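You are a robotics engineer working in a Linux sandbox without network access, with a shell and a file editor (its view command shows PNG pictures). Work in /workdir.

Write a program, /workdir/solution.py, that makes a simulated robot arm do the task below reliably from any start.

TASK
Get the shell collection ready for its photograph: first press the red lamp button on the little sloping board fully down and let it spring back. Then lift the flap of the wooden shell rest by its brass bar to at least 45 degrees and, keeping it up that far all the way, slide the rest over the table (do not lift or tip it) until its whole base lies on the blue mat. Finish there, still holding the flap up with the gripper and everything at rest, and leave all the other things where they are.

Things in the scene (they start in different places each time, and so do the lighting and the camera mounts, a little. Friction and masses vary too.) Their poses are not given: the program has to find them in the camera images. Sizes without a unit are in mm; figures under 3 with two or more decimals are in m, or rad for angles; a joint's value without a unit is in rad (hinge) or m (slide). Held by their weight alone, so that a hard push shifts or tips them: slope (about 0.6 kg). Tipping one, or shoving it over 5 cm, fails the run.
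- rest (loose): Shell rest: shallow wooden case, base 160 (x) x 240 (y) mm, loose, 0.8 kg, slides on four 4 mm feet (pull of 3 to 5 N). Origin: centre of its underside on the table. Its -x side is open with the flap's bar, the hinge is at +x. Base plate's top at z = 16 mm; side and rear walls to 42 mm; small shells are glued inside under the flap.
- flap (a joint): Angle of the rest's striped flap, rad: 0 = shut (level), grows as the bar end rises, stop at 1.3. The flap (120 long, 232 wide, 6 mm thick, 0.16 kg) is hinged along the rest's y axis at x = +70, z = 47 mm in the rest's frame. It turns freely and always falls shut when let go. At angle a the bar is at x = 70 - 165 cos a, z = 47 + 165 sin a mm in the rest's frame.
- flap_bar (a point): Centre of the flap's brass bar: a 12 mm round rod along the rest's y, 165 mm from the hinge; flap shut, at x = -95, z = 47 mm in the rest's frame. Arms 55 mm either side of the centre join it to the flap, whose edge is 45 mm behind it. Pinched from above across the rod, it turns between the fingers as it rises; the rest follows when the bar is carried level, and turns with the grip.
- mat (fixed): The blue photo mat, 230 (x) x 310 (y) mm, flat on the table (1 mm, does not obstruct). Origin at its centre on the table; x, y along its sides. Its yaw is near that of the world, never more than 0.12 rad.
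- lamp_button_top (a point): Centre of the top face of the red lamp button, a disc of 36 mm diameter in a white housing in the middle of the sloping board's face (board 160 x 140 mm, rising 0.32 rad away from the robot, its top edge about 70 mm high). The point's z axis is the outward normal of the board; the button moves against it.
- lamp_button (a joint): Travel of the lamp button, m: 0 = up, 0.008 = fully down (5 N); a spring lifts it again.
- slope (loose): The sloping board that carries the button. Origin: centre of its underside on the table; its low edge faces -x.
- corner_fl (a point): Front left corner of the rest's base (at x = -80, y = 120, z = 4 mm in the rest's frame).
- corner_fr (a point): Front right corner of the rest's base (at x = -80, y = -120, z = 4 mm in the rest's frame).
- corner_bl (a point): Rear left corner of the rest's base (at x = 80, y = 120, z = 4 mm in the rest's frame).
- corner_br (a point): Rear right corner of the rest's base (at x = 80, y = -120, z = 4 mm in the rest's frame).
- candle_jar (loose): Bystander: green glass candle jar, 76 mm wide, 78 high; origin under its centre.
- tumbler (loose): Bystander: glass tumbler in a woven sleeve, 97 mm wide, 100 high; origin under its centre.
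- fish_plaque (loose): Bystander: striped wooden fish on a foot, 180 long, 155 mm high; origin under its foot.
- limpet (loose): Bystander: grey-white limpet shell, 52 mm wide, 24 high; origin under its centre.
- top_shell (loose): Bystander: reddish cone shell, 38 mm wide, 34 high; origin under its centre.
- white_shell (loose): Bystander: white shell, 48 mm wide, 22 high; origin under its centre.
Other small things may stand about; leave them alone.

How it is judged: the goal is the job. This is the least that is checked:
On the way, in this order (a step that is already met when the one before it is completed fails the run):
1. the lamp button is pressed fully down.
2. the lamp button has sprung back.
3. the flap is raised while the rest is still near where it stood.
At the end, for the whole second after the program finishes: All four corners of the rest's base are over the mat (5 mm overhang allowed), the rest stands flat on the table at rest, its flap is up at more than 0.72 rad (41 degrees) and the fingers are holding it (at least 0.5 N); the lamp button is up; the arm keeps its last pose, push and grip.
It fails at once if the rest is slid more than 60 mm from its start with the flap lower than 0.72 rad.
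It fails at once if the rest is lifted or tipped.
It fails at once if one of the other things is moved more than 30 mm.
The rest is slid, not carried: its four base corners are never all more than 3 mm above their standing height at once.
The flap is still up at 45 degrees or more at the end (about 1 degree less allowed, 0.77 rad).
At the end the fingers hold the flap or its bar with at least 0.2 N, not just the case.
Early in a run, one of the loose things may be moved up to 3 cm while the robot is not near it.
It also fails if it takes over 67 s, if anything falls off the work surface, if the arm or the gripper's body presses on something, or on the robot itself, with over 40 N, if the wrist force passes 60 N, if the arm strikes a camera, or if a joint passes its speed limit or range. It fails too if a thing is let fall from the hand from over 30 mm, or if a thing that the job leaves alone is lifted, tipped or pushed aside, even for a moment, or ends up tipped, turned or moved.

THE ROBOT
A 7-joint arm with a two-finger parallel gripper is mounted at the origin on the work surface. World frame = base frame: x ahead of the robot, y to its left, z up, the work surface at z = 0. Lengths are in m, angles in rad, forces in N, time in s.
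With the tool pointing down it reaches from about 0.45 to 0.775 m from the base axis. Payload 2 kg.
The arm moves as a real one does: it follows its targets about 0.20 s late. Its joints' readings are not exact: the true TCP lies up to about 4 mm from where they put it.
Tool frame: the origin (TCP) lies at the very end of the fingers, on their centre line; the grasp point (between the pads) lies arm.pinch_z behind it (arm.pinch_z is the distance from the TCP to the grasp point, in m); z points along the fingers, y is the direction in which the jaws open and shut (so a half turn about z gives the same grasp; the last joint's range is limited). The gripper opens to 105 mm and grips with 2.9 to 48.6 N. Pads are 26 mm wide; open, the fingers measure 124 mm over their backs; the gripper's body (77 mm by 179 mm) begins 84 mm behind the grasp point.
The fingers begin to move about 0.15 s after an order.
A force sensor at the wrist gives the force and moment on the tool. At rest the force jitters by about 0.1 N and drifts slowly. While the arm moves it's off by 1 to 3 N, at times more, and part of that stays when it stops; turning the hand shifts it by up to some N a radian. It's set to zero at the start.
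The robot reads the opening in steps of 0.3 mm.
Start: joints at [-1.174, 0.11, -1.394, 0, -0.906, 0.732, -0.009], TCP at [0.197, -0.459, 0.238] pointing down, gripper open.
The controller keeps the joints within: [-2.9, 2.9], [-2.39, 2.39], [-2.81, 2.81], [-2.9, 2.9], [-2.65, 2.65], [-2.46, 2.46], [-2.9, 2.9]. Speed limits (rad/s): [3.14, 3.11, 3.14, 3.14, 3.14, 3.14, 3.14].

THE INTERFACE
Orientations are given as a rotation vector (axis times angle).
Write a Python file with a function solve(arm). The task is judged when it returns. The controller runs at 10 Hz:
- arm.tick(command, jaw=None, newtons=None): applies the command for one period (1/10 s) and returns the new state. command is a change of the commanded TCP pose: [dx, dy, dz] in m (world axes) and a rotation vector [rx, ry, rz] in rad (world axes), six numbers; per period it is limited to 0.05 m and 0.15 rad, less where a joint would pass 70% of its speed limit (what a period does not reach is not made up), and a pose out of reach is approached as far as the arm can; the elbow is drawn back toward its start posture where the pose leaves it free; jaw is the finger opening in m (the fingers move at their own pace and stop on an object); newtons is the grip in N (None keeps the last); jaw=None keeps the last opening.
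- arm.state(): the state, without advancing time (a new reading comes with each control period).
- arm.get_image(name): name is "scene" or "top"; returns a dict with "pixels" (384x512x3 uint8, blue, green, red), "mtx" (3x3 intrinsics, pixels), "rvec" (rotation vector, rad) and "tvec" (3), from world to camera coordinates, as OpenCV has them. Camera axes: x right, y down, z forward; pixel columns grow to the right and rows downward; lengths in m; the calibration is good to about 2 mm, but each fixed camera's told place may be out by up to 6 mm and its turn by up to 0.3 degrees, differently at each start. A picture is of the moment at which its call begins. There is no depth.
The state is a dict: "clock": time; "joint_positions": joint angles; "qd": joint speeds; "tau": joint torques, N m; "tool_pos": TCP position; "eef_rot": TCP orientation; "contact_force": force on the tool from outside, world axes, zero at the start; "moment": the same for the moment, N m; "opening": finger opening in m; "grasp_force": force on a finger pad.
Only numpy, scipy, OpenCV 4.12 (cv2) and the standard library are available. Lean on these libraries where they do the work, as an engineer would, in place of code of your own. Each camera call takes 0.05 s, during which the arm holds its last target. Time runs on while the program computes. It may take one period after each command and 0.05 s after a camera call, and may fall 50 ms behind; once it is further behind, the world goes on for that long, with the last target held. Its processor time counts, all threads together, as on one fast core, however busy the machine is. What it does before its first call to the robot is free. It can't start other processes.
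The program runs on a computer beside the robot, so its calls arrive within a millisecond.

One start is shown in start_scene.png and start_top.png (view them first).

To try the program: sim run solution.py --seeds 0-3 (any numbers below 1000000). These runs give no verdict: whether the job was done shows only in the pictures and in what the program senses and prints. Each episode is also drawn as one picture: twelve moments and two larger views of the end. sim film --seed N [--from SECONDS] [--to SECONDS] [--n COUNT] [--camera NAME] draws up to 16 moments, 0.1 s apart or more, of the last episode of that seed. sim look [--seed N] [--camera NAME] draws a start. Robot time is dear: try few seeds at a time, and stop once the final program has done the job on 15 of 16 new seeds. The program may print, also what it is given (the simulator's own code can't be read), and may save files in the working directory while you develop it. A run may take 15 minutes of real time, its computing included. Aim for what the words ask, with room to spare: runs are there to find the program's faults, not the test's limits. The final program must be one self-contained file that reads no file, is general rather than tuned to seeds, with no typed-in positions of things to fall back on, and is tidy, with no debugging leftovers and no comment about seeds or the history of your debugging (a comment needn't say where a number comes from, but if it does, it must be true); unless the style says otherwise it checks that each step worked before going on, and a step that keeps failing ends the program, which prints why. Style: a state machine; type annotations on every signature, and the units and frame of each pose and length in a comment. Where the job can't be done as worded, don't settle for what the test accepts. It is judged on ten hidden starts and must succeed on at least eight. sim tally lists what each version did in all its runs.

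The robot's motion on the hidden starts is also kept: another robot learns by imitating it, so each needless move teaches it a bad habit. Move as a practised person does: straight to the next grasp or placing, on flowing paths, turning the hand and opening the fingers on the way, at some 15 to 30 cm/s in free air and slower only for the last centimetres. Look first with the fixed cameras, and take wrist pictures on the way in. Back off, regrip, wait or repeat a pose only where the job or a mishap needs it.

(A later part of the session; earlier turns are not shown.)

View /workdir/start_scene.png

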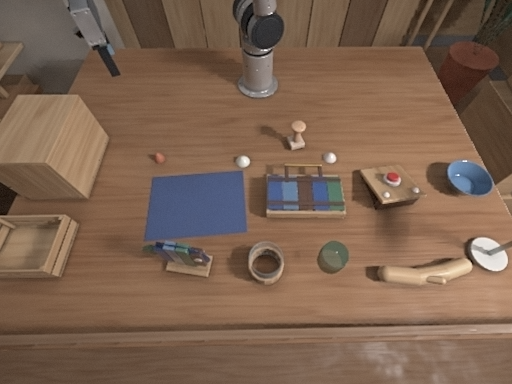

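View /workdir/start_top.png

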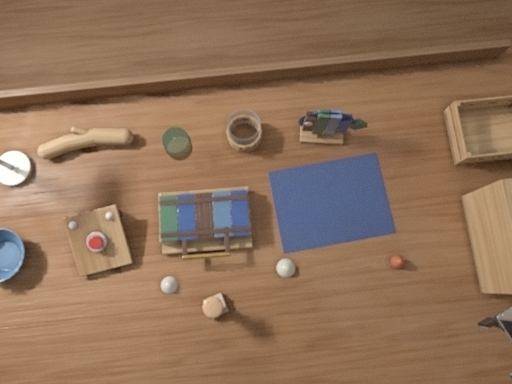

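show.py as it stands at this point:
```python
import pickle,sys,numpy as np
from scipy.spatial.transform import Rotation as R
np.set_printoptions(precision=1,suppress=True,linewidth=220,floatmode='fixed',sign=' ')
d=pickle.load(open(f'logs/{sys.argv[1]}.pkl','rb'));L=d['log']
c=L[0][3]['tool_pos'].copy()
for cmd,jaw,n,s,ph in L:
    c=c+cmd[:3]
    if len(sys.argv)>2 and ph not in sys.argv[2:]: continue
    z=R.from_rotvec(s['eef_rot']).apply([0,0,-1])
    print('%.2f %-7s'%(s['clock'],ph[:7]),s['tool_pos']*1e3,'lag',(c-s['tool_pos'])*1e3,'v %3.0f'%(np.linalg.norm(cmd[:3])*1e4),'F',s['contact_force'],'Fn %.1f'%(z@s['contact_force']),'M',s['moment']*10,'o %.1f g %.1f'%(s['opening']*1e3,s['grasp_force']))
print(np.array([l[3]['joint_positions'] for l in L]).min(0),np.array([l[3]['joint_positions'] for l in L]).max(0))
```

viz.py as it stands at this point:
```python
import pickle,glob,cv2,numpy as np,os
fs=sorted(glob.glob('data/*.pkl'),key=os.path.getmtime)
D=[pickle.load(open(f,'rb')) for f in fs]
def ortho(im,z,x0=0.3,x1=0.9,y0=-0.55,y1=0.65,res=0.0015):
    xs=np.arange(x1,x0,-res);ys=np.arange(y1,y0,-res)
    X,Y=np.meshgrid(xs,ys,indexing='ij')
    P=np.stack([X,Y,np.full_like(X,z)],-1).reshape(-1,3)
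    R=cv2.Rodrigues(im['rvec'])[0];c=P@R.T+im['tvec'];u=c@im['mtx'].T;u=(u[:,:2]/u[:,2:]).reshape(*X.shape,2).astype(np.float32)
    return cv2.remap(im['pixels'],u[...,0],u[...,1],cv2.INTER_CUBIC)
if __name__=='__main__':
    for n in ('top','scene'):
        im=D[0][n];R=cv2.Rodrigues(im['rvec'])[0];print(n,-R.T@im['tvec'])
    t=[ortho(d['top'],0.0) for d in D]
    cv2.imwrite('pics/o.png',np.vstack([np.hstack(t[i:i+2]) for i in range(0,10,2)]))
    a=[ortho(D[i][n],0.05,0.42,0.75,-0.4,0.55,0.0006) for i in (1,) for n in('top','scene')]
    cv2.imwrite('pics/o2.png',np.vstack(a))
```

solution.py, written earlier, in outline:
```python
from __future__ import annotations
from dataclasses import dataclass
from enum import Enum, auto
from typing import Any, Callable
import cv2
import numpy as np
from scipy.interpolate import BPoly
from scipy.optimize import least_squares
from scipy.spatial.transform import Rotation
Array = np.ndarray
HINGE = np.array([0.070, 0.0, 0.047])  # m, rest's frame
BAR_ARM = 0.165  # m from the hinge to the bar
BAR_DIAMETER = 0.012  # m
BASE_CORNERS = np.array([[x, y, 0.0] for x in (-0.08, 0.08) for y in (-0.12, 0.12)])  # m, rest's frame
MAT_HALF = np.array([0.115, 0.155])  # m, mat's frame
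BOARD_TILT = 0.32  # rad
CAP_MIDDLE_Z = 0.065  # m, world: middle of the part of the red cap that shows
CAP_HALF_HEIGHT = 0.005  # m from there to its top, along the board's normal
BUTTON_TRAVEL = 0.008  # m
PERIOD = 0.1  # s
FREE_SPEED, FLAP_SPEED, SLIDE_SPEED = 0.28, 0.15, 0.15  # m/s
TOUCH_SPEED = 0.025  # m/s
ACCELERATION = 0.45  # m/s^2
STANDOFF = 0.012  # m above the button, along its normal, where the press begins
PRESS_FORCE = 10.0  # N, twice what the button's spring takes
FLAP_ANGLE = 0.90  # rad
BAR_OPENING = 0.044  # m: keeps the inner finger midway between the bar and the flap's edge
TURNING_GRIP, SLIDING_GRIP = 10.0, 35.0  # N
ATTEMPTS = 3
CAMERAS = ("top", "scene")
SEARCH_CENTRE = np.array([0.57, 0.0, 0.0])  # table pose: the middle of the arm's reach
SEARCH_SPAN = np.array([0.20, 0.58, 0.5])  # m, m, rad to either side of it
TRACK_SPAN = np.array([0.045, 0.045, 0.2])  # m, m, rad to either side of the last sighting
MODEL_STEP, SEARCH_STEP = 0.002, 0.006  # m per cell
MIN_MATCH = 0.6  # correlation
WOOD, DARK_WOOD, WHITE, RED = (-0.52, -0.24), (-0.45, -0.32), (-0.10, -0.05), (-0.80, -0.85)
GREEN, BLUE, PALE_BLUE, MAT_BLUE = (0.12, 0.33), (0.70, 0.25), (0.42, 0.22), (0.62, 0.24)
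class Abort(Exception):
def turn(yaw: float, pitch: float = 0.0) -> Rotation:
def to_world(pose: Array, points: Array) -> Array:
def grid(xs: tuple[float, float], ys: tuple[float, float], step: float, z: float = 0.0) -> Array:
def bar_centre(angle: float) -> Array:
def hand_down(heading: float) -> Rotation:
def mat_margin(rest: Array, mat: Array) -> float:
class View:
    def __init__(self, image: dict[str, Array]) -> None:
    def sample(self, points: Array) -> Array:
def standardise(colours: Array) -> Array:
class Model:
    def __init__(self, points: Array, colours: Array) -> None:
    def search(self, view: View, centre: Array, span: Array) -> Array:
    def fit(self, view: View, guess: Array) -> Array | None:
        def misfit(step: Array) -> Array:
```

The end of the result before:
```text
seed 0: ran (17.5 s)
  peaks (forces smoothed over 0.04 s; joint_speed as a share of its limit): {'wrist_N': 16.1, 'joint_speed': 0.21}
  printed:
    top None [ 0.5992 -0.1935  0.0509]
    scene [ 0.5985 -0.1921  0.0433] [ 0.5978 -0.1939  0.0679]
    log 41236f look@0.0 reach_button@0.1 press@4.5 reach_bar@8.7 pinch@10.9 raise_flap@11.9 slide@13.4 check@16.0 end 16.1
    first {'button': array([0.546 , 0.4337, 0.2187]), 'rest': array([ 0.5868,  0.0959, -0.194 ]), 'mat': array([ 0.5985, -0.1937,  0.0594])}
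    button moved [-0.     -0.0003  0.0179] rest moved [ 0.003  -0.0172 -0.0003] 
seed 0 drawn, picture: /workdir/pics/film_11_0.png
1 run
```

```bash
cd /workdir; python3 show.py 41236f
```

View /workdir/pics/film_11_0.png

```text
0.20 reach_b [ 197.3 -459.1  237.9] lag [ 4.1  1.9 -0.0] v  45 F [-0.1 -0.0 -0.1] Fn -0.1 M [-0.0  0.0 -0.1] o 105.3 g 0.0
0.30 reach_b [ 197.9 -458.9  237.9] lag [11.6  5.6 -0.0] v  90 F [-0.8 -0.3  0.4] Fn 0.4 M [-0.3  0.4 -0.1] o 101.4 g 0.0
0.40 reach_b [ 202.6 -456.8  238.1] lag [18.9  9.7 -0.3] v 135 F [-1.4 -0.2  0.6] Fn 0.6 M [-0.2  0.3 -0.0] o 86.4 g 0.0
0.50 reach_b [ 211.7 -452.7  238.8] lag [25.5 14.4 -1.1] v 180 F [-0.6 -0.0  0.3] Fn 0.3 M [-0.1  0.3  0.0] o 69.2 g 0.0
0.60 reach_b [ 224.6 -446.5  239.5] lag [31.8 19.9 -2.0] v 225 F [-1.5 -0.3 -0.3] Fn -0.3 M [-0.2  0.2 -0.0] o 51.8 g 0.0
0.70 reach_b [ 240.6 -438.1  240.4] lag [38.0 26.8 -3.2] v 270 F [-1.7 -0.2 -0.1] Fn -0.1 M [-0.2  0.4  0.0] o 34.3 g 0.0
0.80 reach_b [ 259.4 -427.1  240.7] lag [41.3 33.0 -3.9] v 280 F [-1.4 -0.0 -1.1] Fn -1.1 M [-0.4  0.4  0.0] o 17.2 g 0.0
0.90 reach_b [ 280.7 -412.4  240.4] lag [41.0 36.8 -4.1] v 280 F [-1.1 -1.1 -0.7] Fn -0.7 M [ 0.0  0.1 -0.0] o 3.0 g 0.0
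1.00 reach_b [ 302.3 -395.7  239.9] lag [39.3 39.8 -4.3] v 280 F [ 0.3  0.3 -1.2] Fn -1.2 M [ 0.0  0.1  0.1] o 0.6 g 0.0
1.10 reach_b [ 323.3 -377.4  239.4] lag [37.1 42.2 -4.5] v 280 F [ 0.1 -0.2 -0.6] Fn -0.6 M [ 0.0  0.1 -0.0] o 0.6 g 0.0
1.20 reach_b [ 343.2 -357.7  238.8] lag [34.7 44.4 -4.7] v 280 F [ 1.4  1.4 -0.7] Fn -0.7 M [ 0.0  0.1 -0.1] o 0.6 g 0.0
1.30 reach_b [ 361.9 -336.8  238.1] lag [32.3 46.2 -4.9] v 280 F [-2.1 -0.4 -0.5] Fn -0.4 M [-0.0  0.3 -0.0] o 0.6 g 0.0
1.40 reach_b [ 379.3 -314.8  237.2] lag [30.0 47.7 -5.1] v 280 F [-0.0  2.2 -0.9] Fn -0.9 M [ 0.1  0.3 -0.1] o 0.6 g 0.0
1.50 reach_b [ 395.5 -291.8  236.2] lag [27.9 49.0 -5.2] v 280 F [ 0.7  1.6 -0.1] Fn -0.2 M [ 0.2  0.3 -0.0] o 0.6 g 0.0
1.60 reach_b [ 410.3 -268.0  235.1] lag [25.9 49.9 -5.3] v 280 F [ 0.2  1.5  0.6] Fn 0.6 M [ 0.0  0.3 -0.1] o 0.6 g 0.0
1.70 reach_b [ 423.7 -243.3  233.8] lag [24.3 50.7 -5.3] v 280 F [-0.2  0.2 -0.2] Fn -0.2 M [-0.1  0.6 -0.1] o 0.6 g 0.0
1.80 reach_b [ 436.5 -218.4  232.6] lag [22.3 51.6 -5.4] v 280 F [-1.2  0.8 -0.6] Fn -0.5 M [-0.2  0.5  0.1] o 0.6 g 0.0
1.90 reach_b [ 448.3 -193.1  231.3] lag [20.1 52.5 -5.6] v 280 F [ 0.8 -0.5 -0.0] Fn -0.1 M [-0.2  0.6  0.0] o 0.6 g 0.0
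2.00 reach_b [ 459.1 -167.3  230.0] lag [18.1 53.2 -5.7] v 280 F [ 0.1 -0.2  0.2] Fn 0.2 M [-0.1  0.8 -0.0] o 0.6 g 0.0
2.10 reach_b [ 468.9 -141.1  228.6] lag [16.2 53.9 -5.9] v 280 F [-0.5  0.2  1.2] Fn 1.3 M [-0.1  0.9  0.0] o 0.6 g 0.0
2.20 reach_b [ 477.8 -114.6  227.1] lag [14.4 54.4 -6.0] v 280 F [-1.8 -0.7  0.3] Fn 0.6 M [ 0.0  1.1 -0.2] o 0.6 g 0.0
2.30 reach_b [485.8 -87.4 225.6] lag [12.6 54.5 -6.2] v 280 F [-0.1  1.7  1.2] Fn 1.2 M [-0.1  1.2  0.0] o 0.6 g 0.0
2.40 reach_b [493.1 -59.3 224.0] lag [10.7 53.7 -6.5] v 280 F [ 0.0 -0.4 -1.3] Fn -1.3 M [-0.3  1.1  0.0] o 0.6 g 0.0
2.50 reach_b [499.5 -30.2 222.3] lag [ 9.0 52.2 -6.7] v 280 F [-0.8  0.2 -0.9] Fn -0.7 M [-0.1  1.1 -0.0] o 0.6 g 0.0
2.60 reach_b [504.8  -2.8 220.5] lag [ 7.8 52.4 -6.9] v 280 F [-0.7 -1.4 -0.4] Fn -0.2 M [-0.3  1.4  0.0] o 0.6 g 0.0
2.70 reach_b [ 509.4   24.7  218.8] lag [ 6.6 52.7 -7.3] v 280 F [-0.3  1.2 -1.5] Fn -1.4 M [-0.3  1.6  0.0] o 0.6 g 0.0
2.80 reach_b [ 513.4   52.3  218.3] lag [ 5.3 52.8 -9.0] v 280 F [ 1.3  0.0 -2.0] Fn -2.3 M [-0.4  1.5  0.1] o 0.6 g 0.0
2.90 reach_b [ 516.9   80.0  218.1] lag [  4.0  52.9 -11.2] v 280 F [ 0.7 -1.0  0.9] Fn 0.7 M [-0.3  1.6  0.0] o 0.6 g 0.0
3.00 reach_b [ 519.4  107.7  215.8] lag [  3.2  53.1 -11.5] v 280 F [-1.2 -2.4  1.1] Fn 1.5 M [-0.3  1.6 -0.0] o 0.6 g 0.0
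3.10 reach_b [ 519.9  135.1  211.2] lag [ 3.8 53.5 -9.8] v 280 F [ 1.3  1.8  1.0] Fn 0.5 M [-0.3  1.8 -0.0] o 0.6 g 0.0
3.20 reach_b [ 519.5  162.2  206.3] lag [ 4.7 54.2 -7.9] v 280 F [-0.8 -0.9 -0.4] Fn -0.1 M [-0.4  2.3 -0.1] o 0.6 g 0.0
3.30 reach_b [ 520.6  189.8  203.4] lag [ 3.8 54.4 -8.4] v 280 F [ 0.2 -0.9 -0.5] Fn -0.4 M [-0.3  1.9  0.0] o 0.6 g 0.0
3.40 reach_b [ 521.3  217.4  200.5] lag [ 2.9 54.5 -9.4] v 280 F [-1.2 -1.0  1.1] Fn 1.4 M [-0.3  2.2 -0.1] o 0.6 g 0.0
3.50 reach_b [ 521.5  245.0  197.1] lag [  2.2  54.5 -10.5] v 280 F [ 0.9  0.7 -1.4] Fn -1.6 M [-0.3  2.1  0.0] o 0.6 g 0.0
3.60 reach_b [ 521.7  272.8  193.3] lag [  1.3  54.2 -12.1] v 280 F [-1.2  0.3 -1.9] Fn -1.5 M [-0.5  2.2  0.0] o 0.6 g 0.0
3.70 reach_b [ 522.1  300.9  189.1] lag [  0.1  53.2 -14.6] v 280 F [-0.2 -1.0  0.8] Fn 0.9 M [-0.4  2.1 -0.1] o 0.6 g 0.0
3.80 reach_b [ 521.7  328.6  183.7] lag [ -0.1  52.1 -18.4] v 280 F [ 0.7 -0.7  1.3] Fn 1.1 M [-0.4  2.3  0.1] o 0.6 g 0.0
3.95 reach_b [ 520.3  365.7  173.1] lag [  2.0  39.1 -21.3] v 277 F [-0.3  1.2 -0.6] Fn -0.6 M [-0.3  2.5  0.0] o 0.6 g 0.0
4.05 reach_b [ 520.5  385.6  165.0] lag [  5.0  35.6 -31.7] v 249 F [ 0.1 -0.0  1.0] Fn 0.9 M [-0.4  2.3  0.1] o 0.6 g 0.0
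4.15 reach_b [ 521.7  404.4  152.2] lag [  8.6  23.8 -37.6] v 206 F [ 0.5 -0.8 -0.1] Fn -0.2 M [ 0.3  2.3  0.2] o 0.6 g 0.0
4.25 reach_b [ 523.6  417.5  134.9] lag [ 11.3  13.1 -35.6] v 162 F [ 0.0 -0.8  1.1] Fn 1.1 M [ 0.0  2.3  0.1] o 0.6 g 0.0
4.35 reach_b [ 527.3  425.2  117.7] lag [ 11.3   6.5 -29.6] v 117 F [-0.0 -0.5 -1.6] Fn -1.4 M [-0.2  2.4  0.1] o 0.6 g 0.0
4.45 reach_b [ 531.5  429.2  103.3] lag [  9.2   3.0 -22.0] v  72 F [ 0.8  0.9 -1.2] Fn -1.5 M [-0.5  2.1 -0.1] o 0.6 g 0.0
4.55 reach_b [ 534.7  432.2   92.2] lag [  6.1   0.0 -11.0] v   2 F [ 0.9  1.3 -1.1] Fn -1.5 M [-0.2  2.2  0.0] o 0.6 g 0.0
4.65 press   [ 536.3  433.6   85.7] lag [ 4.8 -1.4 -5.5] v  10 F [ 0.1  0.0 -0.6] Fn -0.6 M [-0.4  2.4 -0.0] o 0.6 g 0.0
4.75 press   [ 537.9  434.2   83.3] lag [ 3.5 -1.9 -4.1] v  10 F [-0.4 -0.4  0.4] Fn 0.5 M [-0.3  2.3 -0.0] o 0.6 g 0.0
4.85 press   [ 539.6  433.6   82.0] lag [ 2.1 -1.2 -3.8] v  10 F [-0.0 -0.3 -0.2] Fn -0.2 M [-0.3  2.3 -0.1] o 0.6 g 0.0
4.95 press   [ 540.8  433.0   80.7] lag [ 1.2 -0.5 -3.4] v  10 F [ 0.0  0.3 -0.1] Fn -0.2 M [-0.4  2.3  0.1] o 0.6 g 0.0
5.05 press   [ 541.5  432.6   79.3] lag [ 0.8 -0.0 -3.0] v  10 F [-0.2 -0.0 -0.1] Fn -0.0 M [-0.4  2.3  0.1] o 0.6 g 0.0
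5.15 press   [ 541.9  432.4   78.1] lag [ 0.7  0.2 -2.7] v  10 F [-0.9 -0.2 -0.4] Fn -0.1 M [-0.4  2.3 -0.0] o 0.6 g 0.0
5.25 press   [ 542.3  432.4   77.1] lag [ 0.6  0.3 -2.6] v  10 F [-0.3 -0.7  0.3] Fn 0.5 M [-0.5  2.4  0.1] o 0.6 g 0.0
5.35 press   [ 542.7  432.4   76.0] lag [ 0.5  0.4 -2.5] v  10 F [-0.2  0.2  0.4] Fn 0.4 M [-0.4  2.3  0.1] o 0.6 g 0.0
5.45 press   [ 543.0  432.5   75.1] lag [ 0.5  0.4 -2.5] v  10 F [-0.3 -0.1  0.3] Fn 0.4 M [-0.4  2.3  0.0] o 0.6 g 0.0
5.55 press   [ 543.3  432.5   74.1] lag [ 0.5  0.4 -2.5] v  10 F [-0.1  0.1  0.5] Fn 0.5 M [-0.3  2.3  0.1] o 0.6 g 0.0
5.65 press   [ 543.6  432.6   73.1] lag [ 0.5  0.4 -2.4] v  10 F [-0.5  0.1  0.3] Fn 0.4 M [-0.5  2.3  0.0] o 0.6 g 0.0
5.75 press   [ 543.9  432.7   72.2] lag [ 0.5  0.4 -2.4] v  10 F [ 0.1 -0.3  0.3] Fn 0.2 M [-0.4  2.2 -0.1] o 0.6 g 0.0
5.85 press   [ 544.2  432.7   71.2] lag [ 0.5  0.4 -2.4] v  10 F [ 0.0  0.1 -0.1] Fn -0.1 M [-0.3  2.3 -0.0] o 0.6 g 0.0
5.95 press   [ 544.5  432.8   70.3] lag [ 0.5  0.4 -2.4] v  10 F [ 0.4 -0.0  0.3] Fn 0.2 M [-0.5  2.2  0.1] o 0.6 g 0.1
6.05 press   [ 544.8  432.9   69.5] lag [ 0.5  0.4 -2.6] v  10 F [-0.9 -0.2  1.6] Fn 1.8 M [-1.0  2.9 -0.3] o 0.6 g 0.8
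6.15 press   [ 545.1  432.9   68.6] lag [ 0.6  0.4 -2.6] v  10 F [-1.2 -0.2  1.9] Fn 2.2 M [-1.1  2.9 -0.3] o 0.6 g 1.0
6.25 press   [ 545.4  433.0   67.6] lag [ 0.5  0.4 -2.6] v  10 F [-1.5 -0.7  2.2] Fn 2.6 M [-1.4  3.0 -0.3] o 0.6 g 1.3
6.35 press   [ 545.8  433.1   66.7] lag [ 0.5  0.4 -2.6] v  10 F [-1.5 -0.6  2.9] Fn 3.2 M [-1.5  3.2 -0.4] o 0.6 g 1.5
6.45 press   [ 546.1  433.2   65.7] lag [ 0.5  0.4 -2.6] v  10 F [-1.6 -0.6  3.0] Fn 3.4 M [-1.8  3.2 -0.3] o 0.6 g 1.7
6.55 press   [ 546.4  433.2   64.7] lag [ 0.5  0.5 -2.6] v  10 F [-2.3 -1.2  3.4] Fn 4.1 M [-2.0  3.4 -0.5] o 0.6 g 1.9
6.65 press   [ 546.7  433.3   63.8] lag [ 0.5  0.4 -2.6] v  10 F [-1.8 -1.0  3.9] Fn 4.3 M [-2.2  3.6 -0.5] o 0.6 g 2.1
6.75 press   [ 547.0  433.4   62.8] lag [ 0.5  0.5 -2.6] v  10 F [-2.2 -1.0  4.4] Fn 4.9 M [-2.3  3.7 -0.6] o 0.6 g 2.4
6.85 press   [ 547.6  433.7   62.6] lag [ 0.2  0.2 -3.3] v  10 F [-2.8 -1.6  7.6] Fn 8.2 M [-3.1  3.3 -0.8] o 0.6 g 3.9
6.95 press   [ 548.5  434.2   62.5] lag [-0.4 -0.3 -4.1] v  10 F [-4.3 -2.0 11.5] Fn 12.4 M [-3.6  2.7 -1.1] o 0.6 g 6.0
7.05 press   [ 549.3  434.7   62.4] lag [-1.2 -0.7 -4.1] v   0 F [-4.8 -2.7 13.9] Fn 14.8 M [-4.1  2.2 -1.2] o 0.6 g 7.3
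7.15 press   [ 549.8  435.0   62.4] lag [-1.7 -1.0 -4.1] v   0 F [-5.0 -2.3 15.0] Fn 16.0 M [-4.3  2.1 -1.3] o 0.6 g 7.8
7.25 press   [ 550.0  435.1   62.4] lag [-1.8 -1.1 -4.1] v   0 F [-5.1 -2.5 15.0] Fn 16.0 M [-4.4  2.0 -1.2] o 0.6 g 8.0
7.35 press   [ 550.0  435.2   62.4] lag [-2.2 -1.3 -3.1] v  10 F [-4.9 -2.5 15.0] Fn 15.9 M [-4.5  2.1 -1.2] o 0.6 g 7.9
7.45 press   [ 550.0  435.1   62.4] lag [-2.5 -1.3 -2.2] v  10 F [-4.9 -2.6 14.9] Fn 15.9 M [-4.5  2.0 -1.4] o 0.6 g 7.9
7.55 press   [ 550.0  435.2   62.4] lag [-2.8 -1.4 -1.2] v  10 F [-5.0 -2.6 14.9] Fn 15.9 M [-4.5  2.0 -1.3] o 0.6 g 7.9
7.65 press   [ 550.0  435.1   62.4] lag [-3.1 -1.5 -0.3] v  10 F [-4.9 -2.7 14.9] Fn 15.9 M [-4.5  2.0 -1.3] o 0.6 g 7.9
7.75 press   [ 550.0  435.2   62.4] lag [-3.4 -1.6  0.7] v  10 F [-5.0 -2.6 14.8] Fn 15.8 M [-4.5  2.0 -1.3] o 0.6 g 7.9
7.85 press   [ 550.0  435.2   62.4] lag [-3.7 -1.6  1.6] v  10 F [-5.0 -2.6 14.8] Fn 15.8 M [-4.4  2.0 -1.3] o 0.6 g 7.9
7.95 press   [ 550.0  435.1   62.6] lag [-4.0 -1.7  2.4] v  10 F [-3.4 -1.6  7.7] Fn 8.5 M [-3.6  3.7 -0.9] o 0.6 g 4.2
8.05 press   [ 550.0  435.1   62.7] lag [-4.3 -1.7  3.2] v  10 F [-2.3 -0.1  4.0] Fn 4.5 M [-1.3  3.8 -0.2] o 0.6 g 2.4
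8.15 press   [ 549.8  434.9   63.8] lag [-4.5 -1.6  3.1] v  10 F [-2.9  1.0  3.6] Fn 4.3 M [ 2.1  4.5  1.2] o 0.6 g 2.1
8.25 press   [ 549.5  434.4   66.2] lag [-4.5 -1.2  1.7] v  10 F [-1.8  1.1  3.0] Fn 3.3 M [ 2.9  4.2  1.3] o 0.6 g 1.6
8.35 press   [ 549.2  433.8   68.4] lag [-4.4 -0.6  0.4] v  10 F [-1.7  1.2  2.8] Fn 3.1 M [ 3.4  3.2  1.3] o 0.6 g 1.1
8.45 press   [ 548.7  433.1   69.9] lag [-4.3 -0.0 -0.2] v  10 F [-1.0  1.3  1.9] Fn 2.0 M [ 2.6  1.9  1.0] o 0.6 g 0.7
8.55 press   [ 547.6  431.7   70.4] lag [-3.4  1.3  0.3] v  10 F [ 0.1 -0.1 -0.1] Fn -0.1 M [-0.5  2.4 -0.1] o 0.6 g 0.0
8.65 press   [ 546.9  430.9   70.7] lag [-3.0  2.0  1.0] v  10 F [-0.1 -0.6 -0.4] Fn -0.3 M [-0.4  2.2 -0.0] o 0.6 g 0.0
8.75 reach_b [ 546.1  430.8   71.6] lag [-4.0  1.4  5.2] v  55 F [ 0.6  0.4 -0.0] Fn -0.2 M [-0.4  2.2 -0.0] o 0.6 g 0.0
8.85 reach_b [ 544.4  430.8   74.1] lag [-5.3 -2.0 11.6] v 100 F [-0.7  0.7 -0.9] Fn -0.7 M [-0.3  2.2  0.0] o 0.6 g 0.0
8.95 reach_b [ 541.6  429.7   79.6] lag [-6.7 -9.0 17.2] v 145 F [-1.7 -0.7 -0.8] Fn -0.2 M [-0.3  2.3  0.0] o 0.6 g 0.0
9.10 reach_b [ 536.0  425.4   92.8] lag [ -5.7 -19.7  15.8] v 196 F [-0.6 -0.1  0.0] Fn 0.2 M [-0.3  2.0  0.1] o 0.6 g 0.0
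9.20 reach_b [ 531.2  418.4  100.9] lag [ -5.7 -34.0  18.2] v 241 F [ 0.1 -0.3 -0.7] Fn -0.6 M [ 0.2  2.3  0.2] o 4.2 g 0.0
9.30 reach_b [ 527.2  403.0  110.4] lag [ -6.3 -45.2  17.8] v 286 F [-0.5 -0.0 -1.1] Fn -0.9 M [ 0.1  2.2  0.1] o 19.4 g 0.0
9.40 reach_b [ 523.3  382.0  120.5] lag [ -6.3 -51.5  14.6] v 285 F [-2.3  0.2  2.2] Fn 2.7 M [-0.1  2.2  0.1] o 36.6 g 0.0
9.50 reach_b [ 519.7  357.1  129.3] lag [ -6.0 -54.3  11.0] v 284 F [-1.2  0.5  0.9] Fn 1.1 M [ 0.0  1.8 -0.0] o 43.2 g 0.0
9.60 reach_b [ 516.3  330.4  136.2] lag [ -5.6 -55.5   8.1] v 283 F [ 2.8 -1.4  3.0] Fn 2.4 M [-0.1  1.7 -0.0] o 43.8 g 0.0
9.70 reach_b [ 513.2  303.0  141.5] lag [ -5.3 -55.9   5.9] v 282 F [ 0.7  0.8 -0.4] Fn -0.5 M [ 0.1  1.3  0.1] o 44.0 g 0.0
9.80 reach_b [ 510.3  275.2  145.4] lag [ -5.0 -56.2   4.0] v 282 F [ 0.1  0.3  0.9] Fn 0.9 M [ 0.1  0.9  0.1] o 44.0 g 0.0
9.90 reach_b [ 507.8  247.4  148.4] lag [ -4.7 -56.3   2.1] v 281 F [-1.5  1.1 -0.9] Fn -0.7 M [ 0.1  0.7 -0.1] o 44.0 g 0.0
10.00 reach_b [ 505.5  219.5  150.4] lag [ -4.6 -56.4  -0.1] v 281 F [ 0.2  2.3 -1.1] Fn -1.1 M [ 0.1  0.4  0.0] o 44.0 g 0.0
10.10 reach_b [ 503.4  191.6  151.2] lag [ -4.5 -56.3  -3.8] v 280 F [ 2.0  0.0 -0.0] Fn -0.1 M [ 0.2  0.2  0.0] o 44.0 g 0.0
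10.20 reach_b [ 501.7  163.8  150.3] lag [ -4.5 -54.1 -13.4] v 277 F [-0.3  1.5 -0.9] Fn -0.8 M [-0.1  0.1 -0.0] o 44.0 g 0.0
10.30 reach_b [ 499.6  137.2  145.2] lag [ -3.0 -38.3 -33.4] v 274 F [ 1.1 -1.6  1.6] Fn 1.6 M [-0.4 -0.6 -0.1] o 44.0 g 0.0
10.40 reach_b [ 496.1  116.5  132.4] lag [  0.5 -19.1 -44.8] v 242 F [-0.7 -0.3  1.1] Fn 1.1 M [-0.7  0.0 -0.0] o 44.0 g 0.0
10.50 reach_b [ 495.1  105.6  114.3] lag [  1.5  -8.4 -46.4] v 197 F [ 0.9 -1.6  1.7] Fn 1.7 M [-0.5 -0.3  0.1] o 44.0 g 0.0
10.60 reach_b [ 495.2  101.2   92.9] lag [  1.3  -4.1 -40.2] v 152 F [ 1.3 -1.4 -0.0] Fn -0.0 M [-0.2 -0.2  0.1] o 44.0 g 0.0
10.70 reach_b [ 495.3   99.3   72.2] lag [  1.2  -2.2 -30.3] v 107 F [ 2.1 -1.3  1.5] Fn 1.5 M [ 0.0 -0.3  0.0] o 44.0 g 0.0
10.80 reach_b [ 495.3   98.3   56.0] lag [  1.3  -1.2 -20.3] v  62 F [-0.8 -2.0  0.0] Fn -0.0 M [ 0.0 -0.4 -0.1] o 44.0 g 0.0
10.90 reach_b [ 495.5   97.6   45.1] lag [  1.0  -0.5 -10.6] v  12 F [ 1.4 -0.9 -0.8] Fn -0.8 M [ 0.0 -0.3  0.1] o 44.0 g 0.0
11.00 pinch   [ 495.8   97.2   39.2] lag [ 0.7 -0.1 -4.7] v   0 F [ 0.8 -0.4 -0.9] Fn -0.9 M [-0.1 -0.3  0.1] o 44.0 g 0.0
11.10 pinch   [ 496.3   97.1   36.9] lag [ 0.2  0.0 -2.4] v   0 F [ 0.5 -0.8 -0.6] Fn -0.6 M [-0.1 -0.2  0.1] o 40.2 g 0.0
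11.20 pinch   [ 496.7   97.0   36.2] lag [-0.2  0.1 -1.7] v   0 F [ 0.1 -0.1 -0.5] Fn -0.5 M [-0.0 -0.3 -0.0] o 25.2 g 0.0
11.30 pinch   [ 498.0   97.2   36.0] lag [-1.4 -0.1 -1.5] v   0 F [-1.0  0.0  1.8] Fn 1.8 M [ 0.4  2.8  0.7] o 11.6 g 10.0
11.40 pinch   [ 497.9   97.2   35.9] lag [-1.4 -0.1 -1.4] v   0 F [-0.2 -0.2  2.8] Fn 2.8 M [ 0.2  0.4  0.8] o 11.6 g 10.0
11.50 pinch   [ 497.9   97.2   35.9] lag [-1.4 -0.1 -1.4] v   0 F [-0.2 -0.1  2.6] Fn 2.6 M [ 0.2  0.4  0.8] o 11.6 g 10.0
11.60 pinch   [ 497.9   97.2   35.9] lag [-1.4 -0.1 -1.4] v   0 F [ 1.1  0.0  4.6] Fn 4.6 M [ 0.6 -2.2  0.8] o 11.6 g 10.0
11.70 pinch   [ 497.9   97.2   35.9] lag [-1.4 -0.1 -1.4] v   0 F [ 0.8 -0.0  5.6] Fn 5.6 M [ 0.5 -1.5  0.8] o 11.6 g 10.0
11.80 pinch   [ 497.9   97.2   35.9] lag [-1.4 -0.1 -1.4] v   0 F [ 0.9  0.0  5.7] Fn 5.7 M [ 0.5 -1.5  0.8] o 11.6 g 10.0
11.90 pinch   [ 497.9   97.2   35.9] lag [-1.4 -0.1 -1.4] v   0 F [-0.1 -0.1  5.8] Fn 5.8 M [ 0.3  0.5  0.9] o 11.6 g 10.0
12.00 raise_f [ 497.9   97.2   35.9] lag [-1.3 -0.1  3.1] v  45 F [-0.1 -0.1  5.9] Fn 5.9 M [ 0.3  0.6  0.8] o 11.6 g 10.0
12.10 raise_f [ 497.9   97.2   35.9] lag [-0.8 -0.2 12.1] v  90 F [ 3.5  0.3  4.2] Fn 4.2 M [ 1.2 -6.9  0.9] o 11.6 g 10.0
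12.20 raise_f [ 495.1   96.7   36.9] lag [  3.6   0.0  24.5] v 135 F [ 2.3 -0.5 -1.0] Fn -1.0 M [ 1.1 -3.8  0.8] o 11.6 g 10.0
12.30 raise_f [ 493.2   96.0   45.6] lag [  8.5   0.1  30.4] v 150 F [-0.6  1.9 -2.5] Fn -2.5 M [ 4.2  1.8  0.6] o 11.6 g 10.0
12.40 raise_f [ 495.7   95.6   60.4] lag [10.4 -0.4 30.0] v 150 F [-3.3  0.7 -2.8] Fn -2.8 M [ 1.2  4.8  0.5] o 11.6 g 10.0
12.50 raise_f [ 501.5   95.4   76.3] lag [10.3 -1.3 27.9] v 150 F [-1.5  1.5 -1.5] Fn -1.5 M [ 0.5  3.9  0.1] o 11.6 g 10.0
12.60 raise_f [ 506.9   94.6   91.4] lag [11.6 -1.9 26.2] v 150 F [-1.1  1.4 -0.2] Fn -0.2 M [ 0.5  4.6 -0.1] o 11.6 g 10.0
12.70 raise_f [ 512.8   93.6  105.4] lag [13.7 -2.4 24.7] v 150 F [-2.0 -1.8 -0.8] Fn -0.9 M [ 0.3  4.8 -0.1] o 11.6 g 10.0
12.80 raise_f [ 520.3   92.2  120.7] lag [15.3 -2.8 21.2] v 150 F [-1.7 -0.9 -1.0] Fn -1.0 M [-2.1  3.3 -0.1] o 11.6 g 10.0
12.90 raise_f [ 529.0   90.7  135.0] lag [16.4 -3.2 17.6] v 147 F [-1.1 -1.4 -1.7] Fn -1.6 M [-2.3  3.5 -0.1] o 11.6 g 10.0
13.00 raise_f [ 537.6   88.9  146.8] lag [15.3 -2.9 12.8] v 102 F [-1.2 -2.0  0.2] Fn 0.2 M [-1.1  5.0 -0.3] o 11.6 g 10.0
13.10 raise_f [ 546.0   87.3  156.3] lag [11.2 -2.1  6.9] v  57 F [-1.0  0.5  0.1] Fn 0.1 M [-0.5  5.3 -0.2] o 11.6 g 10.0
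13.20 raise_f [ 552.6   86.0  162.8] lag [ 5.2 -0.9  1.0] v   8 F [-2.0 -0.2  1.7] Fn 1.7 M [ 0.1  5.8 -0.2] o 11.6 g 10.0
13.30 raise_f [ 555.9   85.3  164.7] lag [ 1.9 -0.2 -0.9] v   0 F [-0.6 -0.3 -1.7] Fn -1.7 M [ 1.2  5.7 -0.1] o 11.4 g 35.0
13.40 raise_f [ 556.8   85.0  164.5] lag [ 1.0  0.0 -0.8] v   0 F [-1.6  0.1 -0.9] Fn -0.9 M [ 1.4  6.0  0.0] o 11.4 g 35.0
13.50 slide   [ 557.2   84.9  164.5] lag [ 0.7 -4.3 -0.7] v  45 F [-1.9  1.2 -1.0] Fn -0.9 M [ 3.1  5.7 -0.1] o 11.4 g 35.0
13.60 slide   [ 557.8   83.2  164.5] lag [  0.4 -11.6  -0.7] v  90 F [-0.1  2.0 -2.8] Fn -2.8 M [ 4.7  2.6  0.3] o 11.4 g 35.0
13.70 slide   [ 558.5   77.9  164.5] lag [  0.1 -19.8  -0.7] v 135 F [ 0.2  1.9 -2.4] Fn -2.4 M [ 4.9  2.5  0.7] o 11.4 g 35.0
13.80 slide   [ 559.8   68.4  164.5] lag [ -0.7 -25.3  -0.8] v 150 F [-0.4  0.5 -1.1] Fn -1.1 M [ 4.8  2.3  0.6] o 11.4 g 35.0
13.90 slide   [ 560.6   55.5  164.2] lag [ -1.1 -27.4  -0.5] v 150 F [-0.5  0.8 -1.9] Fn -1.9 M [ 4.3  1.5  0.5] o 11.4 g 35.0
14.00 slide   [ 560.4   41.0  163.9] lag [ -0.5 -28.0  -0.1] v 150 F [-0.1  2.4 -0.3] Fn -0.3 M [ 4.1  1.1  0.3] o 11.4 g 35.0
14.10 slide   [ 560.6   26.2  163.9] lag [ -0.3 -28.2  -0.2] v 150 F [-0.1  2.2 -0.2] Fn -0.2 M [ 3.8  1.5  0.4] o 11.4 g 35.0
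14.20 slide   [ 561.0   11.3  164.0] lag [ -0.2 -28.2  -0.2] v 150 F [ 0.3  1.8 -1.8] Fn -1.8 M [ 3.8  1.1  0.3] o 11.4 g 35.0
14.30 slide   [561.1  -3.6 164.0] lag [  0.1 -28.3  -0.2] v 150 F [ 0.6  2.2 -1.7] Fn -1.7 M [ 3.6  1.3  0.3] o 11.4 g 35.0
14.40 slide   [560.8 -18.6 164.0] lag [  0.9 -28.3  -0.2] v 150 F [ 1.2 -0.3 -2.3] Fn -2.3 M [ 3.4  1.0  0.3] o 11.4 g 35.0
14.50 slide   [560.1 -33.5 164.0] lag [  2.0 -28.4  -0.2] v 150 F [ 1.1  2.4 -1.2] Fn -1.2 M [ 3.5  1.1  0.1] o 11.4 g 35.0
14.60 slide   [559.8 -48.4 164.1] lag [  2.7 -28.5  -0.3] v 150 F [ 0.0  1.9 -2.1] Fn -2.1 M [ 3.3  1.9  0.3] o 11.4 g 35.0
14.70 slide   [560.3 -63.3 164.1] lag [  2.7 -28.6  -0.4] v 150 F [ 0.7  1.6 -3.5] Fn -3.5 M [ 2.9  1.1  0.3] o 11.4 g 35.0
14.80 slide   [559.9 -78.2 164.0] lag [  3.5 -28.7  -0.2] v 150 F [ 0.3  1.5 -1.0] Fn -1.0 M [ 3.1  1.3  0.2] o 11.4 g 35.0
14.90 slide   [559.8 -93.0 163.9] lag [  4.0 -28.9  -0.2] v 150 F [-0.8  0.8 -2.9] Fn -2.9 M [ 3.1  1.4  0.4] o 11.4 g 35.0
15.00 slide   [ 560.4 -107.9  163.9] lag [  3.9 -29.0  -0.2] v 150 F [-0.4  0.9 -2.7] Fn -2.7 M [ 3.0  1.3  0.3] o 11.4 g 35.0
15.10 slide   [ 560.8 -122.8  163.9] lag [  3.9 -29.1  -0.2] v 150 F [-0.4  3.0 -0.8] Fn -0.8 M [ 2.9  1.3  0.3] o 11.4 g 35.0
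15.20 slide   [ 561.2 -137.7  163.9] lag [  4.0 -29.1  -0.2] v 150 F [ 0.7  1.2 -2.1] Fn -2.1 M [ 2.8  1.3  0.5] o 11.4 g 35.0
15.30 slide   [ 561.6 -152.6  163.9] lag [  4.0 -28.2  -0.2] v 140 F [-0.5  1.4 -2.5] Fn -2.5 M [ 2.5  1.2  0.4] o 11.4 g 35.0
15.40 slide   [ 562.0 -167.0  163.9] lag [  3.8 -23.3  -0.2] v  95 F [ 0.2  0.8 -1.2] Fn -1.2 M [ 2.3  1.6  0.6] o 11.4 g 35.0
15.50 slide   [ 563.2 -179.6  164.0] lag [  2.7 -15.7  -0.3] v  50 F [ 0.2  0.4 -1.2] Fn -1.2 M [ 1.7  1.9  0.4] o 11.4 g 35.0
15.60 slide   [ 564.4 -188.5  164.0] lag [ 1.5 -7.1 -0.3] v   3 F [ 1.1  0.1 -2.1] Fn -2.1 M [ 1.5  1.8  0.3] o 11.4 g 35.0
15.70 slide   [ 565.0 -193.0  164.0] lag [ 0.9 -2.6 -0.3] v   0 F [ 0.6  1.2 -2.2] Fn -2.2 M [ 2.0  1.8  0.3] o 11.4 g 35.0
15.80 slide   [ 565.4 -194.5  164.1] lag [ 0.6 -1.1 -0.4] v   0 F [ 0.3  1.8 -2.5] Fn -2.5 M [ 2.5  2.1  0.3] o 11.4 g 35.0
15.90 slide   [ 565.6 -194.9  164.3] lag [ 0.4 -0.7 -0.5] v   0 F [ 0.0  1.7 -2.5] Fn -2.5 M [ 2.5  2.6  0.1] o 11.4 g 35.0
16.00 slide   [ 565.7 -195.1  164.3] lag [ 0.2 -0.5 -0.6] v   0 F [-0.2  1.8 -2.2] Fn -2.2 M [ 2.6  2.9  0.2] o 11.4 g 35.0
[-1.2 -0.1 -1.7 -0.2 -0.9  0.4 -0.0] [ 0.8  0.5 -1.2  0.1 -0.6  0.7  2.0]
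```

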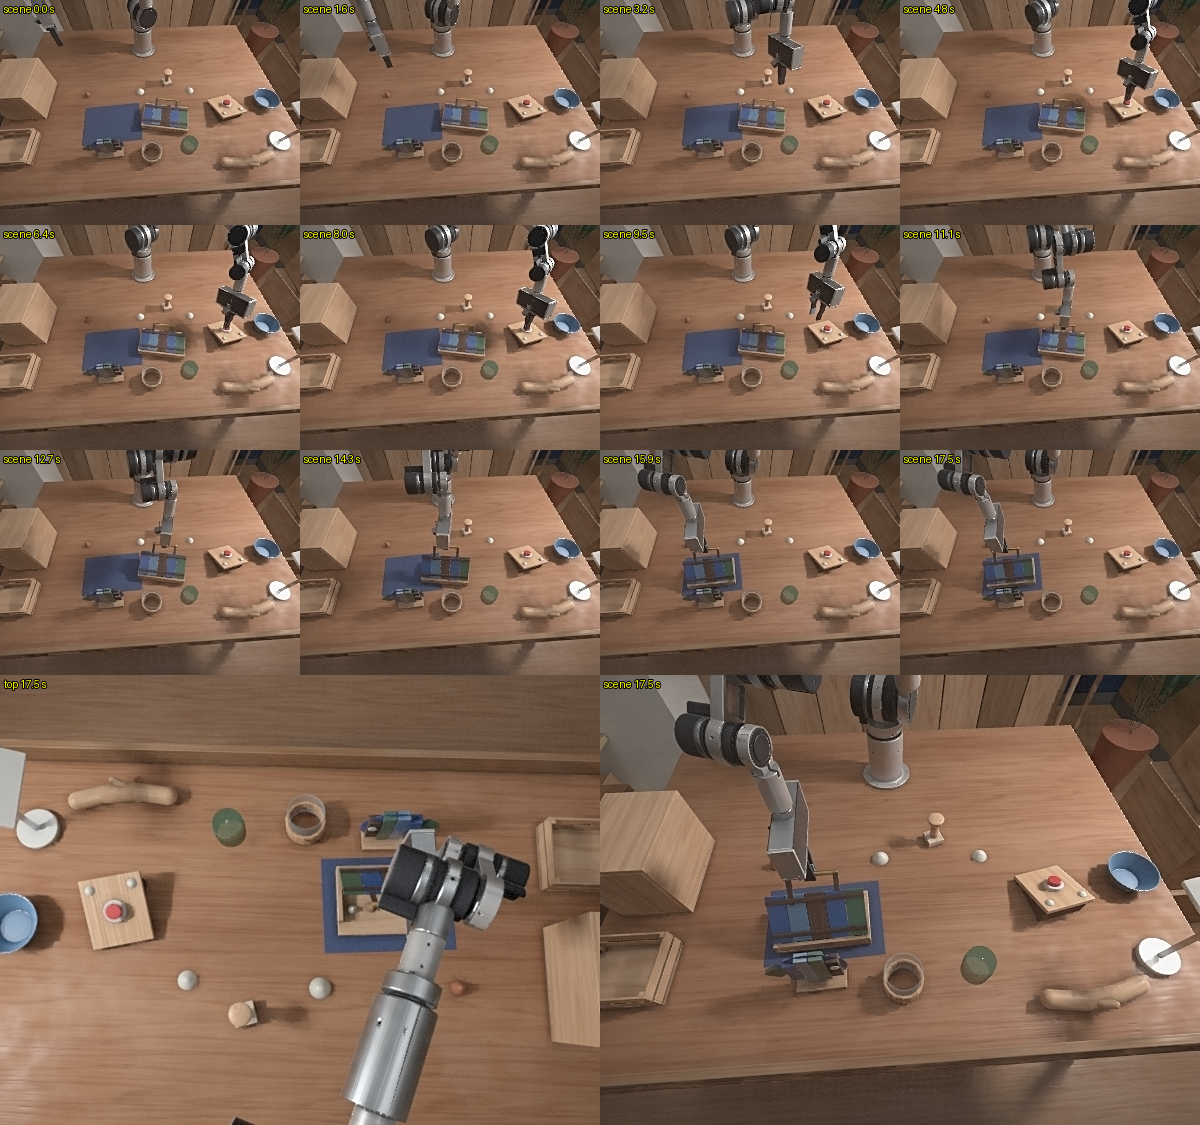

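```bash
cd /workdir; cat > t2.py <<'E'
from viz import *
from solution import *
np.set_printoptions(precision=4,suppress=True)
d=pickle.load(open('logs/41236f.pkl','rb'));m=button_model()
for t,n,im in d['ims']: print(t,n,m.fit(View(im),d['ev'][0][2]['button']))
out=[]
for d in D:
    v=View(d['top']);g=grid((0.36,0.82),(-0.48,0.42),0.003)
    c=cv2.GaussianBlur(v.sample(g),(0,0),1)
    c8=np.clip(c*100+128,0,255).astype(np.uint8)
    tab=np.median(c.reshape(-1,2),0)
    dev=np.abs(c[...,1]-tab[1])
    mask=cv2.morphologyEx((dev>0.09).astype(np.uint8),cv2.MORPH_OPEN,np.ones((3,3)))
    v.colours=d['top']['pixels'];im=v.sample(g)
    im2=im.copy();im2[mask>0]=(0,255,255)
    out.append(np.hstack([im2,cv2.cvtColor(np.clip(dev*1000,0,255).astype(np.uint8),cv2.COLOR_GRAY2BGR)]))
cv2.imwrite('pics/o.png',np.vstack([np.hstack(out[i:i+2]) for i in range(0,10,2)]))
E
python3 t2.py
```

View /workdir/pics/o.png

```text
0.0 top [0.5485 0.4326 0.2282]
0.05 scene [0.5436 0.4349 0.2051]
3.8 scene [0.5435 0.4346 0.2186]
8.95 scene [0.5473 0.4359 0.2313]
16.0 top [0.5524 0.4332 0.2359]
16.05 scene [0.5475 0.4357 0.2193]
16.1 top [0.5524 0.4333 0.2353]
16.15 scene [0.5474 0.4358 0.2153]
```

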